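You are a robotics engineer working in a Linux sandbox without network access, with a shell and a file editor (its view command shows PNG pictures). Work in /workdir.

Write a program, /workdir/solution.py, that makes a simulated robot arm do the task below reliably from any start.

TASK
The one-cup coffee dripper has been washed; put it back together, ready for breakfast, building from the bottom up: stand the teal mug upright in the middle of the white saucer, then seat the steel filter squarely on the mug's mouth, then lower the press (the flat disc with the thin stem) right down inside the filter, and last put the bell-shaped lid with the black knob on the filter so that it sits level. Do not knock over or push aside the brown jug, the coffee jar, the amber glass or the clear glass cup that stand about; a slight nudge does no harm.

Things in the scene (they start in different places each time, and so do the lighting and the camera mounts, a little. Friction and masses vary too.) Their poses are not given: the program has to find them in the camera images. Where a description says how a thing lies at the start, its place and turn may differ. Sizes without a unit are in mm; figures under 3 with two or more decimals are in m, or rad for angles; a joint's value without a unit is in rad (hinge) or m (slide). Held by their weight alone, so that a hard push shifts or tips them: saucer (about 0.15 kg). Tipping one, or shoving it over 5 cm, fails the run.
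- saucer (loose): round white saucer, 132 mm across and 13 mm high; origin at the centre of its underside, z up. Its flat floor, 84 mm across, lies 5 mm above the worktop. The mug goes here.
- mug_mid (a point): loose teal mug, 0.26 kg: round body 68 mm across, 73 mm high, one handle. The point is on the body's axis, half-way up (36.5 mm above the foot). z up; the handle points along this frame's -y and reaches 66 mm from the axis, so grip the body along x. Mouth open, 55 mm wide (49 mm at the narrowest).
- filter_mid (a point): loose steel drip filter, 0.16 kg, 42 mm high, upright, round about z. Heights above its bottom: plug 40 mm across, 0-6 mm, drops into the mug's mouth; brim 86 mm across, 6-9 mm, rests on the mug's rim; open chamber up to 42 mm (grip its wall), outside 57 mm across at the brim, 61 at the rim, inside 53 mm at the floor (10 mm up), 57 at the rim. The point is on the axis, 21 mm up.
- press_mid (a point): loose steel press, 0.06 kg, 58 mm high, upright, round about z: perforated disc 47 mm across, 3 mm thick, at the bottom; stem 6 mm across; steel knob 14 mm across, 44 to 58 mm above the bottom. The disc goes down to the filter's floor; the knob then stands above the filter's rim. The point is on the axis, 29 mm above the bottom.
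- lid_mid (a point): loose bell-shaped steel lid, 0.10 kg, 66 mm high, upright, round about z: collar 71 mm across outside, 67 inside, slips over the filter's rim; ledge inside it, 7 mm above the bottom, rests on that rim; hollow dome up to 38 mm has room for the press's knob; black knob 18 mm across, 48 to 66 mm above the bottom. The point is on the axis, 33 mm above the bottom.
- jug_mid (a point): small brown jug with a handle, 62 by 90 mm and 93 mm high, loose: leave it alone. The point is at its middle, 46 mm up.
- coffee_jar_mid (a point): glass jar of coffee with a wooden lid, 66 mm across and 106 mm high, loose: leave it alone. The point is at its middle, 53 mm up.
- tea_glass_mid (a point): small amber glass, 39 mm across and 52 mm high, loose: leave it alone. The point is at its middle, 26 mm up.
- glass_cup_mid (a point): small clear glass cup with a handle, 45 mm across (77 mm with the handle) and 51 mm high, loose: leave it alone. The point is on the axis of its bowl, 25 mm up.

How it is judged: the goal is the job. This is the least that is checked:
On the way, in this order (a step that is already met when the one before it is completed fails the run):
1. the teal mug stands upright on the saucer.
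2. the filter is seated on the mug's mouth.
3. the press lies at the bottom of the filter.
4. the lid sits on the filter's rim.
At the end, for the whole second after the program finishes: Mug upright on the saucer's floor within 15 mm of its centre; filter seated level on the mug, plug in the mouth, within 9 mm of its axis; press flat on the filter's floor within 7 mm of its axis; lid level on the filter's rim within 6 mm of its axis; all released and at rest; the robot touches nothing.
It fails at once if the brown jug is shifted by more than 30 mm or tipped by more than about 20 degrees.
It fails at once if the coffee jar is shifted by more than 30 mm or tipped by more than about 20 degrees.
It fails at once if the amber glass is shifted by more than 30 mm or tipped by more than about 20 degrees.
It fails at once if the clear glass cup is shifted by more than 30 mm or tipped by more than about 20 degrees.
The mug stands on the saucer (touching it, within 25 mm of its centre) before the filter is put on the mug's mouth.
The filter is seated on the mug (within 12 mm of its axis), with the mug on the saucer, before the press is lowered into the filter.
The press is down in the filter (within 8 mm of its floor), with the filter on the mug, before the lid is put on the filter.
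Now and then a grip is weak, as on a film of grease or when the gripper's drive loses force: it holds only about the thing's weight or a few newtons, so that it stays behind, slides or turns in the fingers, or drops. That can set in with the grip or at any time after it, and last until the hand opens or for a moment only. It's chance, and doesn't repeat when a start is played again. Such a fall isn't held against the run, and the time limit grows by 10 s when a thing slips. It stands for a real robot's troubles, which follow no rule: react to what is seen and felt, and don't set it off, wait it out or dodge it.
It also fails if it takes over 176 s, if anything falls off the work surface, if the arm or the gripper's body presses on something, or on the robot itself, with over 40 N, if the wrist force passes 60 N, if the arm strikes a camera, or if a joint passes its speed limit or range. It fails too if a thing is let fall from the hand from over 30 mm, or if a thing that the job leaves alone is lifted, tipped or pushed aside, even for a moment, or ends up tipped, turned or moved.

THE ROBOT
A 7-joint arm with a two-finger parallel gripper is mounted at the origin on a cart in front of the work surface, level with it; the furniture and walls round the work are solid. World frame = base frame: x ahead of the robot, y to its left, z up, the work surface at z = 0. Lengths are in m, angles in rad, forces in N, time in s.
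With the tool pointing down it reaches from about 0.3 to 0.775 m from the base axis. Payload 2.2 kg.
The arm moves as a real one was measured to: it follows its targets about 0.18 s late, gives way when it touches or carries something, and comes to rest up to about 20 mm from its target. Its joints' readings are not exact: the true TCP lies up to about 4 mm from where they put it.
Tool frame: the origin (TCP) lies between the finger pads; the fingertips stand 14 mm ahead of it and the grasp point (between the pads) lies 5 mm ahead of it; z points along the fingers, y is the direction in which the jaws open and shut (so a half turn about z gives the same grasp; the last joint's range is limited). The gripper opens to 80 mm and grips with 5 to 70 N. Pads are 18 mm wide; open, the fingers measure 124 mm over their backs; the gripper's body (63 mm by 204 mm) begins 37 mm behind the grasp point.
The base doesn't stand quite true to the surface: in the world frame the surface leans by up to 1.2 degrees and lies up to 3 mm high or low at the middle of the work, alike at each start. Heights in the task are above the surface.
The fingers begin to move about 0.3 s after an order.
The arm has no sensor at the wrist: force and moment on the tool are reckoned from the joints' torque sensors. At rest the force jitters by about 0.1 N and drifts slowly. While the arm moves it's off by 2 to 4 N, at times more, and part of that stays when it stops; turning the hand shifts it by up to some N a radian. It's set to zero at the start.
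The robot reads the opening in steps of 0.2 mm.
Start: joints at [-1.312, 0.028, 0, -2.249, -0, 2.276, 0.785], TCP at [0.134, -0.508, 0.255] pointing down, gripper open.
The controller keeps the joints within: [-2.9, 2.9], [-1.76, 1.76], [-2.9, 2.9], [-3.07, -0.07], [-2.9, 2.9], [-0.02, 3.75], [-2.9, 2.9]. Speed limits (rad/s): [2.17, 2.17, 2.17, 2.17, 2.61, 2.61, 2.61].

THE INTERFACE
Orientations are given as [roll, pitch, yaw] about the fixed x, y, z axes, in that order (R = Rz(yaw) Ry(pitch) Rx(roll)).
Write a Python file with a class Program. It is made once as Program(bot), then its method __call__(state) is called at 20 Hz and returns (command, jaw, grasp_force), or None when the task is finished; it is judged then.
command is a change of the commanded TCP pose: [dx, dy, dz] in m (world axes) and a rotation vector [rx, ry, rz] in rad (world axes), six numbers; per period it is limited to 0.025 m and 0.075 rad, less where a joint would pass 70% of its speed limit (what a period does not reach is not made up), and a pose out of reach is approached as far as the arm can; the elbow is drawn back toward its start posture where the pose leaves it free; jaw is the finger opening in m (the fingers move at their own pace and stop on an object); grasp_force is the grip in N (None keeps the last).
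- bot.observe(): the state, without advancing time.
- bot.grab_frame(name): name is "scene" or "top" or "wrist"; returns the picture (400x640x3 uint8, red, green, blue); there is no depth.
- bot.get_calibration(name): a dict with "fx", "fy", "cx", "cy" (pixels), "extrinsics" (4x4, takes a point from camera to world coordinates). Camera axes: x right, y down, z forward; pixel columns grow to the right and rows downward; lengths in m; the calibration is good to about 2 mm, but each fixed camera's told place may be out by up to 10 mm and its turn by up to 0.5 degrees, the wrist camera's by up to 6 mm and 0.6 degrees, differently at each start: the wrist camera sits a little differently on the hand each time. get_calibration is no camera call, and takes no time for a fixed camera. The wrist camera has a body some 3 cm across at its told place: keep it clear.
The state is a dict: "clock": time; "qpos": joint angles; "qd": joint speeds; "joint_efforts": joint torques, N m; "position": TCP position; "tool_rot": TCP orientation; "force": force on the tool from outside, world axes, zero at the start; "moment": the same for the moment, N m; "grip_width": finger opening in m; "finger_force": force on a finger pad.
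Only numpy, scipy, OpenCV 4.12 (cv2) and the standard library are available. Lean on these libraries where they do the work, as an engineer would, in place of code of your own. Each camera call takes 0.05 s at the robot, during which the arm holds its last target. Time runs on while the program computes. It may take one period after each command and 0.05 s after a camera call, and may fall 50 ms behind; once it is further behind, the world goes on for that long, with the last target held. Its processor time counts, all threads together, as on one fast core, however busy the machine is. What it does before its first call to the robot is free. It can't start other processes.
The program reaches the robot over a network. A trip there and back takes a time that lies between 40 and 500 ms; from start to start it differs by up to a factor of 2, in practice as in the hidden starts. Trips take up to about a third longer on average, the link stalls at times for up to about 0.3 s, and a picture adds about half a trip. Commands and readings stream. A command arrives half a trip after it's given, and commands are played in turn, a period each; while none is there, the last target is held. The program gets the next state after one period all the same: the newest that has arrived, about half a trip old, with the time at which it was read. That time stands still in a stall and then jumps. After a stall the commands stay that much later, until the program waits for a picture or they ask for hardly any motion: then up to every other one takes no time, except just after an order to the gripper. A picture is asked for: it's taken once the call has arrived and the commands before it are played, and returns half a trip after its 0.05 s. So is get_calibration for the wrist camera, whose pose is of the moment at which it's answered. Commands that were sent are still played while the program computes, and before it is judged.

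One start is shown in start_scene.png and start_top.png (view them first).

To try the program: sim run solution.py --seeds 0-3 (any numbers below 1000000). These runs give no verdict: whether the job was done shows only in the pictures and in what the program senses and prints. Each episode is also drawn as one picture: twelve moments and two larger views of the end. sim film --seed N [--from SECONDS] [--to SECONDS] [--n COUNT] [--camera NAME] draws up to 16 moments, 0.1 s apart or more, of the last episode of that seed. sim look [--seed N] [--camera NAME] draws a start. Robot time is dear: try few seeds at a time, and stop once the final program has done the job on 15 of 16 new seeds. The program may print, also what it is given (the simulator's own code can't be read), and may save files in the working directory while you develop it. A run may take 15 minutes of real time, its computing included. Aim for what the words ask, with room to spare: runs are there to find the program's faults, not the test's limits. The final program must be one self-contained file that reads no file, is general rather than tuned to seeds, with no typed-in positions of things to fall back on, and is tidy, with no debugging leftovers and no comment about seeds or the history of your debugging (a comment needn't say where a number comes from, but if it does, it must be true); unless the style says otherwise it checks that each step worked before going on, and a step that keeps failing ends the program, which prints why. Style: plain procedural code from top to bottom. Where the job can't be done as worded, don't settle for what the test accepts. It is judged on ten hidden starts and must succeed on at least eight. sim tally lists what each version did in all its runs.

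View /workdir/start_scene.png

View /workdir/start_top.png

```bash
cd /workdir; ls -la; sim --help; sim run --help; sim look --help; sim film --help; nproc; python3 -V
```

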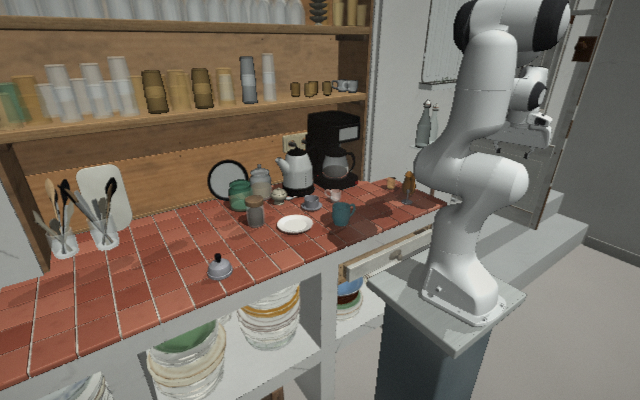

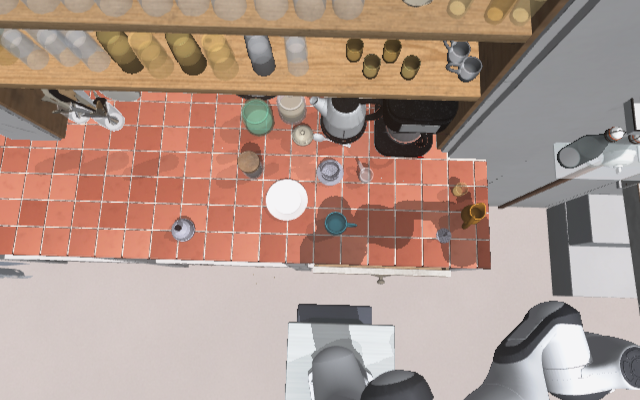

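```text
total 712
drwxr-xr-x  3 agent agent   4096 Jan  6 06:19 .
drwxr-xr-x 23 root  root    4096 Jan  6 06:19 ..
drwxr-xr-x  2 agent agent   4096 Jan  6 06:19 pics
-rw-r--r--  1 agent agent 403791 Jan  1  1970 start_scene.png
-rw-r--r--  1 agent agent 310208 Jan  1  1970 start_top.png
usage: sim [-h] {run,look,film,tally} ...

positional arguments:
  {run,look,film,tally}

options:
  -h, --help            show this help message and exit
usage: sim run [-h] [--seeds SEEDS] [--film] program

positional arguments:
  program

options:
  -h, --help     show this help message and exit
  --seeds SEEDS
  --film
usage: sim look [-h] [--seed SEED] [--camera CAMERA]

options:
  -h, --help       show this help message and exit
  --seed SEED
  --camera CAMERA
usage: sim film [-h] [--seed SEED] [--from START] [--to STOP] [--n N]
                [--camera CAMERA]

options:
  -h, --help       show this help message and exit
  --seed SEED
  --from START
  --to STOP
  --n N
  --camera CAMERA
4
Python 3.13.15
```

```bash
cd /workdir; for s in 1 2 3 4 5 6; do sim look --seed $s --camera top; done; sim look --seed 1 --camera wrist; sim look --seed 1; ls pics; python3 -c "import cv2,scipy,numpy;print(cv2.__version__,scipy.__version__,numpy.__version__)"; pip list 2>/dev/null; sim tally
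```

```text
picture: /workdir/pics/look_1.png
picture: /workdir/pics/look_2.png
picture: /workdir/pics/look_3.png
picture: /workdir/pics/look_4.png
picture: /workdir/pics/look_5.png
picture: /workdir/pics/look_6.png
picture: /workdir/pics/look_7.png
picture: /workdir/pics/look_8.png
look_1.png
look_2.png
look_3.png
look_4.png
look_5.png
look_6.png
look_7.png
look_8.png
4.12.0 1.16.1 2.3.5
no runs yet
```

```bash
cd /workdir; python3 -c "
import cv2,numpy as np
im=[cv2.imread(f'pics/look_{i}.png') for i in range(1,9)]
print([i.shape for i in im])
cv2.imwrite('m.png',np.vstack([np.hstack([cv2.resize(im[j][60:290,100:520],None,fx=2,fy=2,interpolation=cv2.INTER_CUBIC) for j in (i,i+1)]) for i in (0,2,4)]))
"
```

View /workdir/m.png

View /workdir/pics/look_7.png

```text
[(400, 640, 3), (400, 640, 3), (400, 640, 3), (400, 640, 3), (400, 640, 3), (400, 640, 3), (400, 640, 3), (400, 640, 3)]
```

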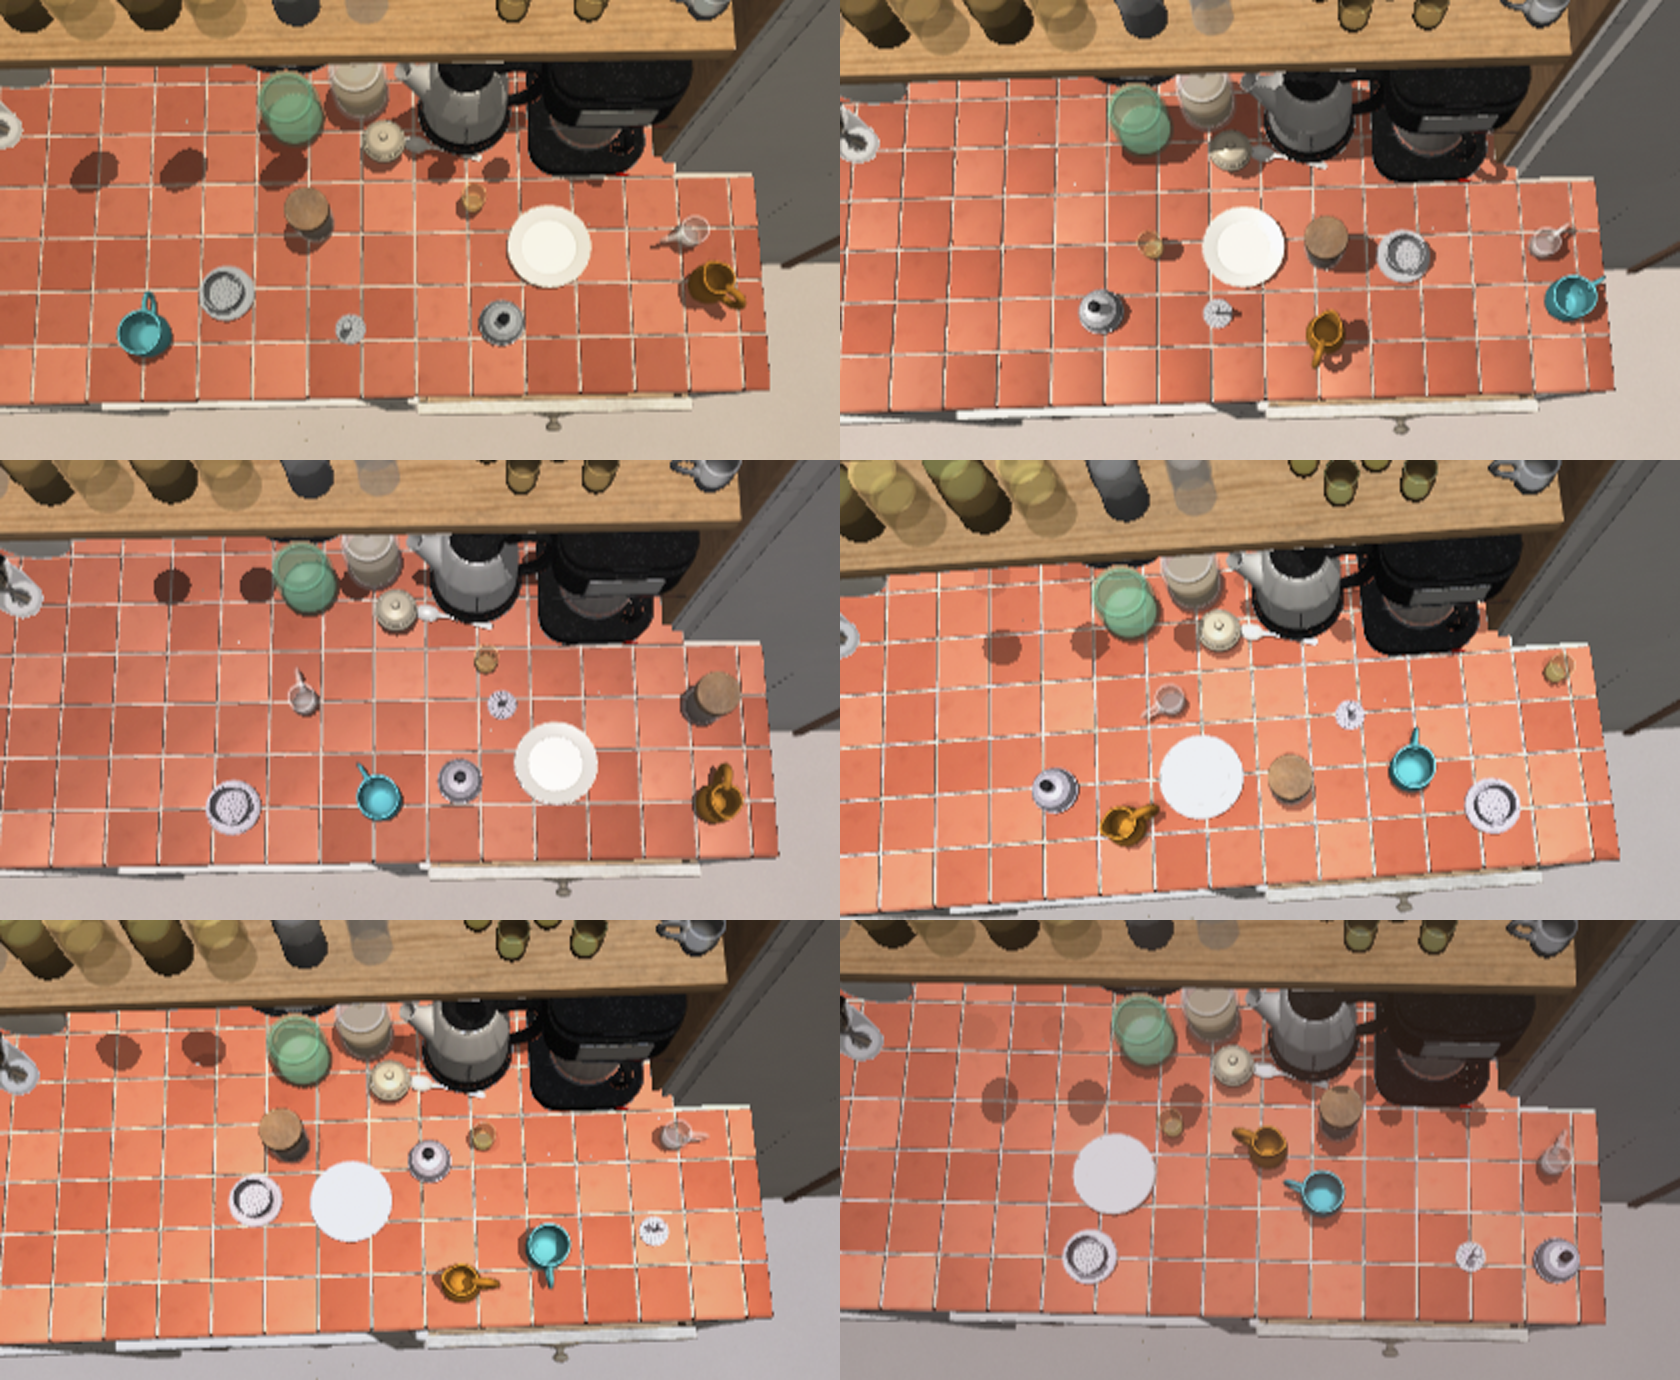

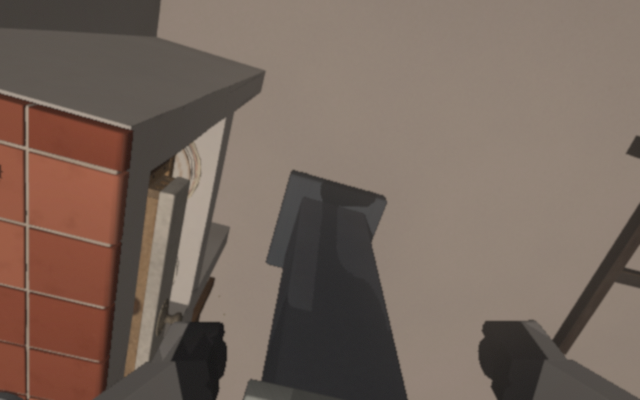

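```bash
cd /workdir; mkdir -p data; cat > probe0.py <<'E'
import numpy as np, pickle, time
np.set_printoptions(precision=4,suppress=True)
class Program:
    def __init__(s,bot):
        s.bot=bot
    def __call__(s,st):
        print(st)
        d={'st':st}
        for n in ('top','scene','wrist'):
            d[n]=(s.bot.grab_frame(n),s.bot.get_calibration(n)); print(n,d[n][1],s.bot.observe()['clock'])
        pickle.dump(d,open('/workdir/data/p0_%d.pkl'%(time.time()*10),'wb'))
        return None
E
sim run probe0.py --seeds 1-2; ls data pics
```

```text
seed 1: ran (2.18 s)
  peaks (forces smoothed over 0.04 s; joint_speed as a share of its limit): {'wrist_N': 0.05, 'joint_speed': 0.0}
  printed:
    {'clock': 0.0, 'qpos': array([-1.3121,  0.0276,  0.0001, -2.2526,  0.    ,  2.2766,  0.7854]), 'qd': array([-0.002 ,  0.0003,  0.0025,  0.0023,  0.0016,  0.0019,  0.001 ]), 'joint_efforts': array([ -0.1757, -29.3165,  -0.1407,  21.539 ,   0.4836,   2.4467,
             0.0296]), 'position': array([ 0.134 , -0.5061,  0.2531]), 'tool_rot': array([-3.1416,  0.0036, -1.312 ]), 'force': array([0., 0., 0.]), 'moment': array([ 0.0036, -0.0083,  0.0024]), 'finger_force': 0.0, 'grip_width': 0.08058499999999999}
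    top {'fx': 436.17220250183607, 'fy': 436.17220250183607, 'cx': 324.3914014545342, 'cy': 199.12019485655665, 'extrinsics': array([[-0.0189, -0.9841,  0.1766,  0.2607],
           [-0.9998,  0.0196,  0.0024,  0.0459],
           [-0.0058, -0.1765, -0.9843,  1.3448],
           [ 0.    ,  0.    ,  0.    ,  1.    ]])} 0.175
    scene {'fx': 328.77146034551714, 'fy': 328.77146034551714, 'cx': 324.79350363646165, 'cy': 197.6868897101313, 'extrinsics': array([[-0.5644, -0.3593,  0.7432, -0.3885],
           [-0.8254,  0.2616, -0.5003,  0.6862],
           [-0.0147, -0.8958, -0.4442,  0.6066],
           [ 0.    ,  0.    ,  0.    ,  1.    ]])} 0.4417
    wrist {'fx': 370.19064457431296, 'fy': 370.19064457431296, 'cx': 320.8336932400556, 'cy': 195.0711757919026, 'extrinsics': array([[-0.9666, -0.2368, -0.0979,  0.1685],
           [-0.2562,  0.8935,  0.3687, -0.5832],
           [ 0.0002,  0.3814, -0.9244,  0.3318],
           [ 0.    ,  0.    ,  0.    ,  1.    ]])} 0.825
seed 2: ran (2.03 s)
  peaks (forces smoothed over 0.04 s; joint_speed as a share of its limit): {'wrist_N': 0.05, 'joint_speed': 0.0}
  printed:
    {'clock': 0.0, 'qpos': array([-1.3121,  0.0276,  0.0001, -2.2526, -0.    ,  2.2766,  0.7854]), 'qd': array([ 0.0015,  0.0012,  0.0014, -0.0014,  0.0013,  0.0007,  0.0002]), 'joint_efforts': array([ -0.1764, -29.3203,  -0.1469,  21.534 ,   0.481 ,   2.4454,
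             0.0252]), 'position': array([ 0.134 , -0.5061,  0.2531]), 'tool_rot': array([-3.1416,  0.0036, -1.312 ]), 'force': array([0., 0., 0.]), 'moment': array([ 0.0009,  0.0047, -0.0026]), 'finger_force': 0.0, 'grip_width': 0.08058499999999999}
    top {'fx': 436.17220250183607, 'fy': 436.17220250183607, 'cx': 324.3914014545342, 'cy': 199.12019485655665, 'extrinsics': array([[-0.0295, -0.9799,  0.1975,  0.2503],
           [-0.9994,  0.0321,  0.01  ,  0.0362],
           [-0.0161, -0.197 , -0.9803,  1.378 ],
           [ 0.    ,  0.    ,  0.    ,  1.    ]])} 0.1583
    scene {'fx': 328.77146034551714, 'fy': 328.77146034551714, 'cx': 324.79350363646165, 'cy': 197.6868897101313, 'extrinsics': array([[-0.5722, -0.3645,  0.7347, -0.4124],
           [-0.8201,  0.2642, -0.5076,  0.6696],
           [-0.0091, -0.8929, -0.4501,  0.6122],
           [ 0.    ,  0.    ,  0.    ,  1.    ]])} 0.35
    wrist {'fx': 370.19064457431296, 'fy': 370.19064457431296, 'cx': 320.8336932400556, 'cy': 195.0711757919026, 'extrinsics': array([[-0.9666, -0.2368, -0.0979,  0.1685],
           [-0.2562,  0.8935,  0.3687, -0.5832],
           [ 0.0002,  0.3814, -0.9244,  0.3318],
           [ 0.    ,  0.    ,  0.    ,  1.    ]])} 0.6833
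2 run
data:
p0_17992165308.pkl
p0_17992165311.pkl

pics:
look_1.png
look_2.png
look_3.png
look_4.png
look_5.png
look_6.png
look_7.png
look_8.png
```

```bash
cd /workdir; cat > t.py <<'E'
import numpy as np,pickle,glob,cv2
from scipy.spatial.transform import Rotation as Ro
np.set_printoptions(precision=4,suppress=True)
d=pickle.load(open(sorted(glob.glob('data/p0*'))[0],'rb'))
st=d['st'];R=Ro.from_euler('xyz',st['tool_rot']).as_matrix();T=np.eye(4);T[:3,:3]=R;T[:3,3]=st['position']
print(R);print(np.linalg.inv(T)@d['wrist'][1]['extrinsics'])
im,c=d['top']
E=np.linalg.inv(c['extrinsics'])
xs,ys=np.meshgrid(np.arange(0,1200),np.arange(0,600))
P=np.stack([0.85-ys*.001,0.6-xs*.001,0*xs,0*xs+1],-1)@E.T
o=cv2.remap(im,(P[...,0]/P[...,2]*c['fx']+c['cx']).astype('f'),(P[...,1]/P[...,2]*c['fy']+c['cy']).astype('f'),cv2.INTER_CUBIC)[...,::-1].copy()
for x in np.arange(.3,.85,.1): cv2.putText(o,'%.1f'%x,(0,int((.85-x)*1000)),0,.5,(0,255,0));cv2.line(o,(0,int((.85-x)*1000)),(1200,int((.85-x)*1000)),(0,255,0))
for y in np.arange(-.5,.6,.1): cv2.putText(o,'%.1f'%y,(int((.6-y)*1000),590),0,.5,(0,255,0));cv2.line(o,(int((.6-y)*1000),0),(int((.6-y)*1000),600),(0,255,0))
s=cv2.resize(d['scene'][0][50:300,100:500,::-1],None,fx=3,fy=3,interpolation=cv2.INTER_CUBIC)
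cv2.imwrite('m.png',np.vstack([o,s]))
E
python3 t.py
```

View /workdir/m.png

```text
[[ 0.2559 -0.9667 -0.0009]
 [-0.9667 -0.2559  0.0035]
 [-0.0036 -0.     -1.    ]]
[[ 0.0003 -0.9258 -0.3781  0.0831]
 [ 1.      0.0002  0.0003 -0.0136]
 [-0.0002 -0.3781  0.9258 -0.0789]
 [ 0.      0.      0.      1.    ]]
```

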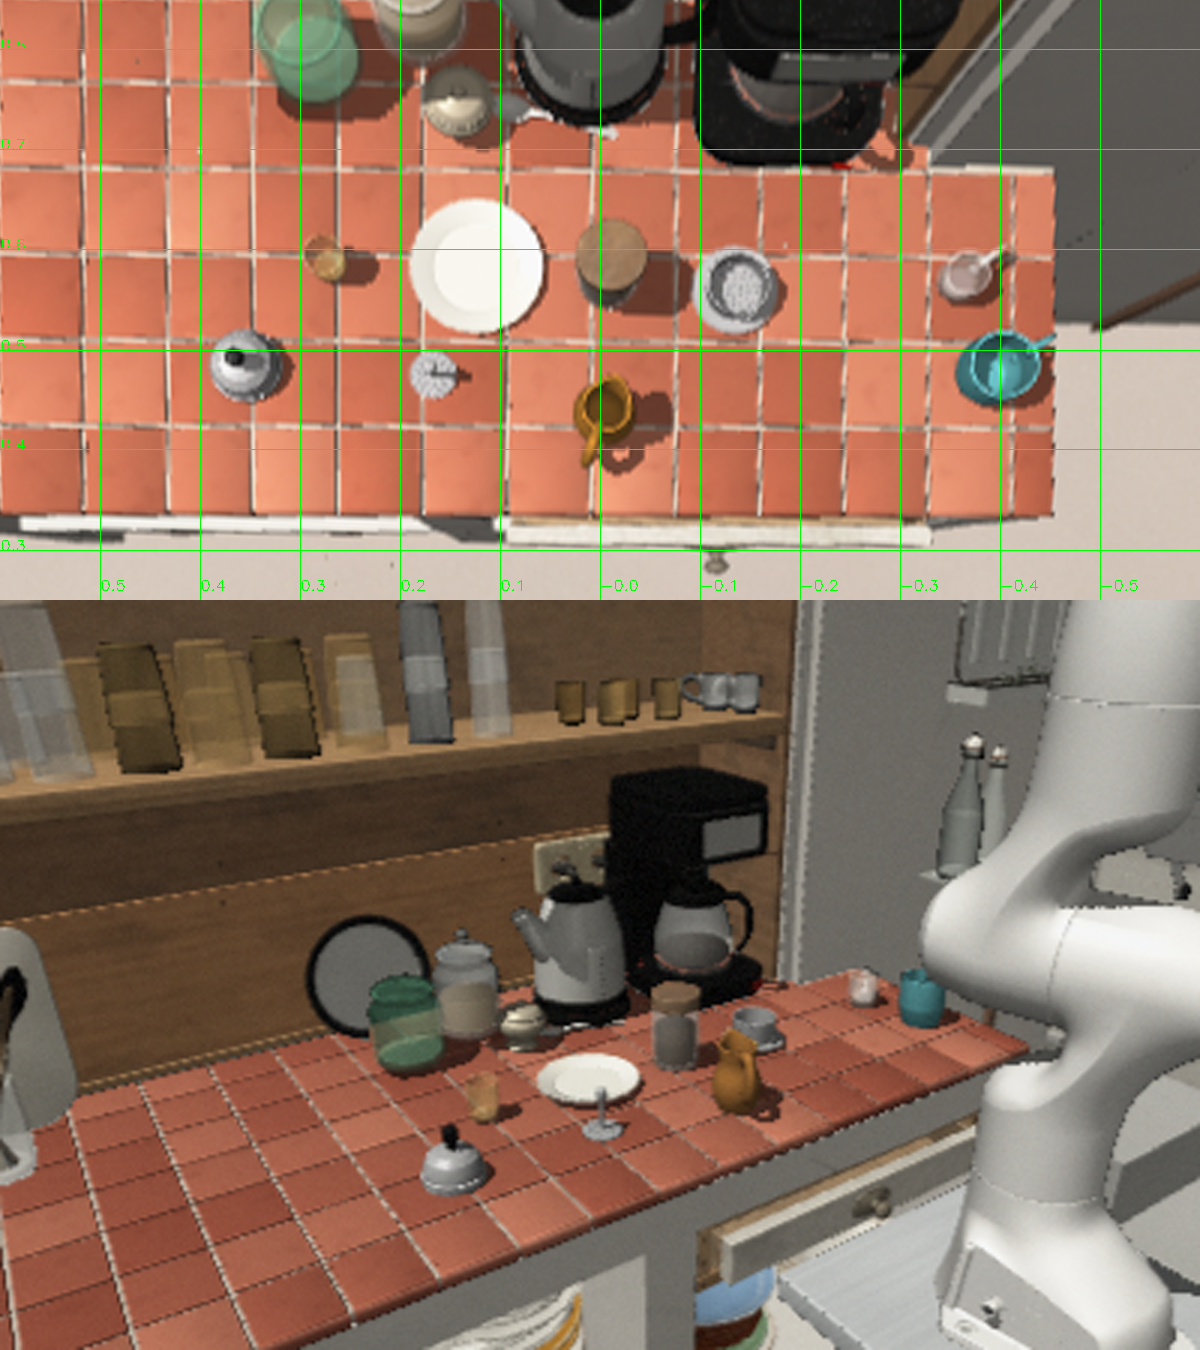

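```bash
cd /workdir; cat > probe0.py <<'E'
import numpy as np, pickle, zlib
class Program:
    def __init__(s,bot):
        s.bot=bot
    def __call__(s,st):
        d={'st':st}
        for n in ('top','scene'):
            d[n]=(s.bot.grab_frame(n),s.bot.get_calibration(n))
        k=zlib.crc32(d['top'][1]['extrinsics'].tobytes())
        print('KEY',k,s.bot.observe()['clock'])
        pickle.dump(d,open('/workdir/data/k_%d.pkl'%k,'wb'))
        return None
E
rm data/*; sim run probe0.py --seeds 0-23 > o.txt; python3 - <<'E'
import re,os
for s,k,c in re.findall(r'seed (\d+):.*?KEY (\d+) (\S+)',open('o.txt').read(),re.S):
    os.rename(f'data/k_{k}.pkl',f'data/start_{int(s):02d}.pkl');print(s,c,end='; ')
E
cat > t.py <<'E'
import numpy as np,pickle,glob,cv2
O=[]
for f in sorted(glob.glob('data/start*')):
    im,c=pickle.load(open(f,'rb'))['top']
    E=np.linalg.inv(c['extrinsics'])
    xs,ys=np.meshgrid(np.arange(0,660),np.arange(0,240))
    P=np.stack([0.75-ys/600,0.6-xs/600,0*xs,0*xs+1],-1)@E.T
    o=cv2.remap(im,(P[...,0]/P[...,2]*c['fx']+c['cx']).astype('f'),(P[...,1]/P[...,2]*c['fy']+c['cy']).astype('f'),cv2.INTER_CUBIC)[...,::-1].copy()
    cv2.putText(o,f[-6:-4],(0,20),0,.7,(0,255,0),2);O.append(o)
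cv2.imwrite('m.png',np.vstack([np.hstack(O[i:i+3]) for i in range(0,24,3)]))
E
python3 t.py
```

View /workdir/m.png

```text
0 0.425; 1 0.4417; 2 0.35; 3 0.4667; 4 0.35; 5 0.525; 6 0.4; 7 0.3417; 8 0.5; 9 0.3083; 10 0.3833; 11 0.4; 12 0.3667; 13 0.4333; 14 0.3833; 15 0.3833; 16 0.3167; 17 0.4167; 18 0.4083; 19 0.4917; 20 0.4333; 21 0.375; 22 0.35; 23 0.3083;
```

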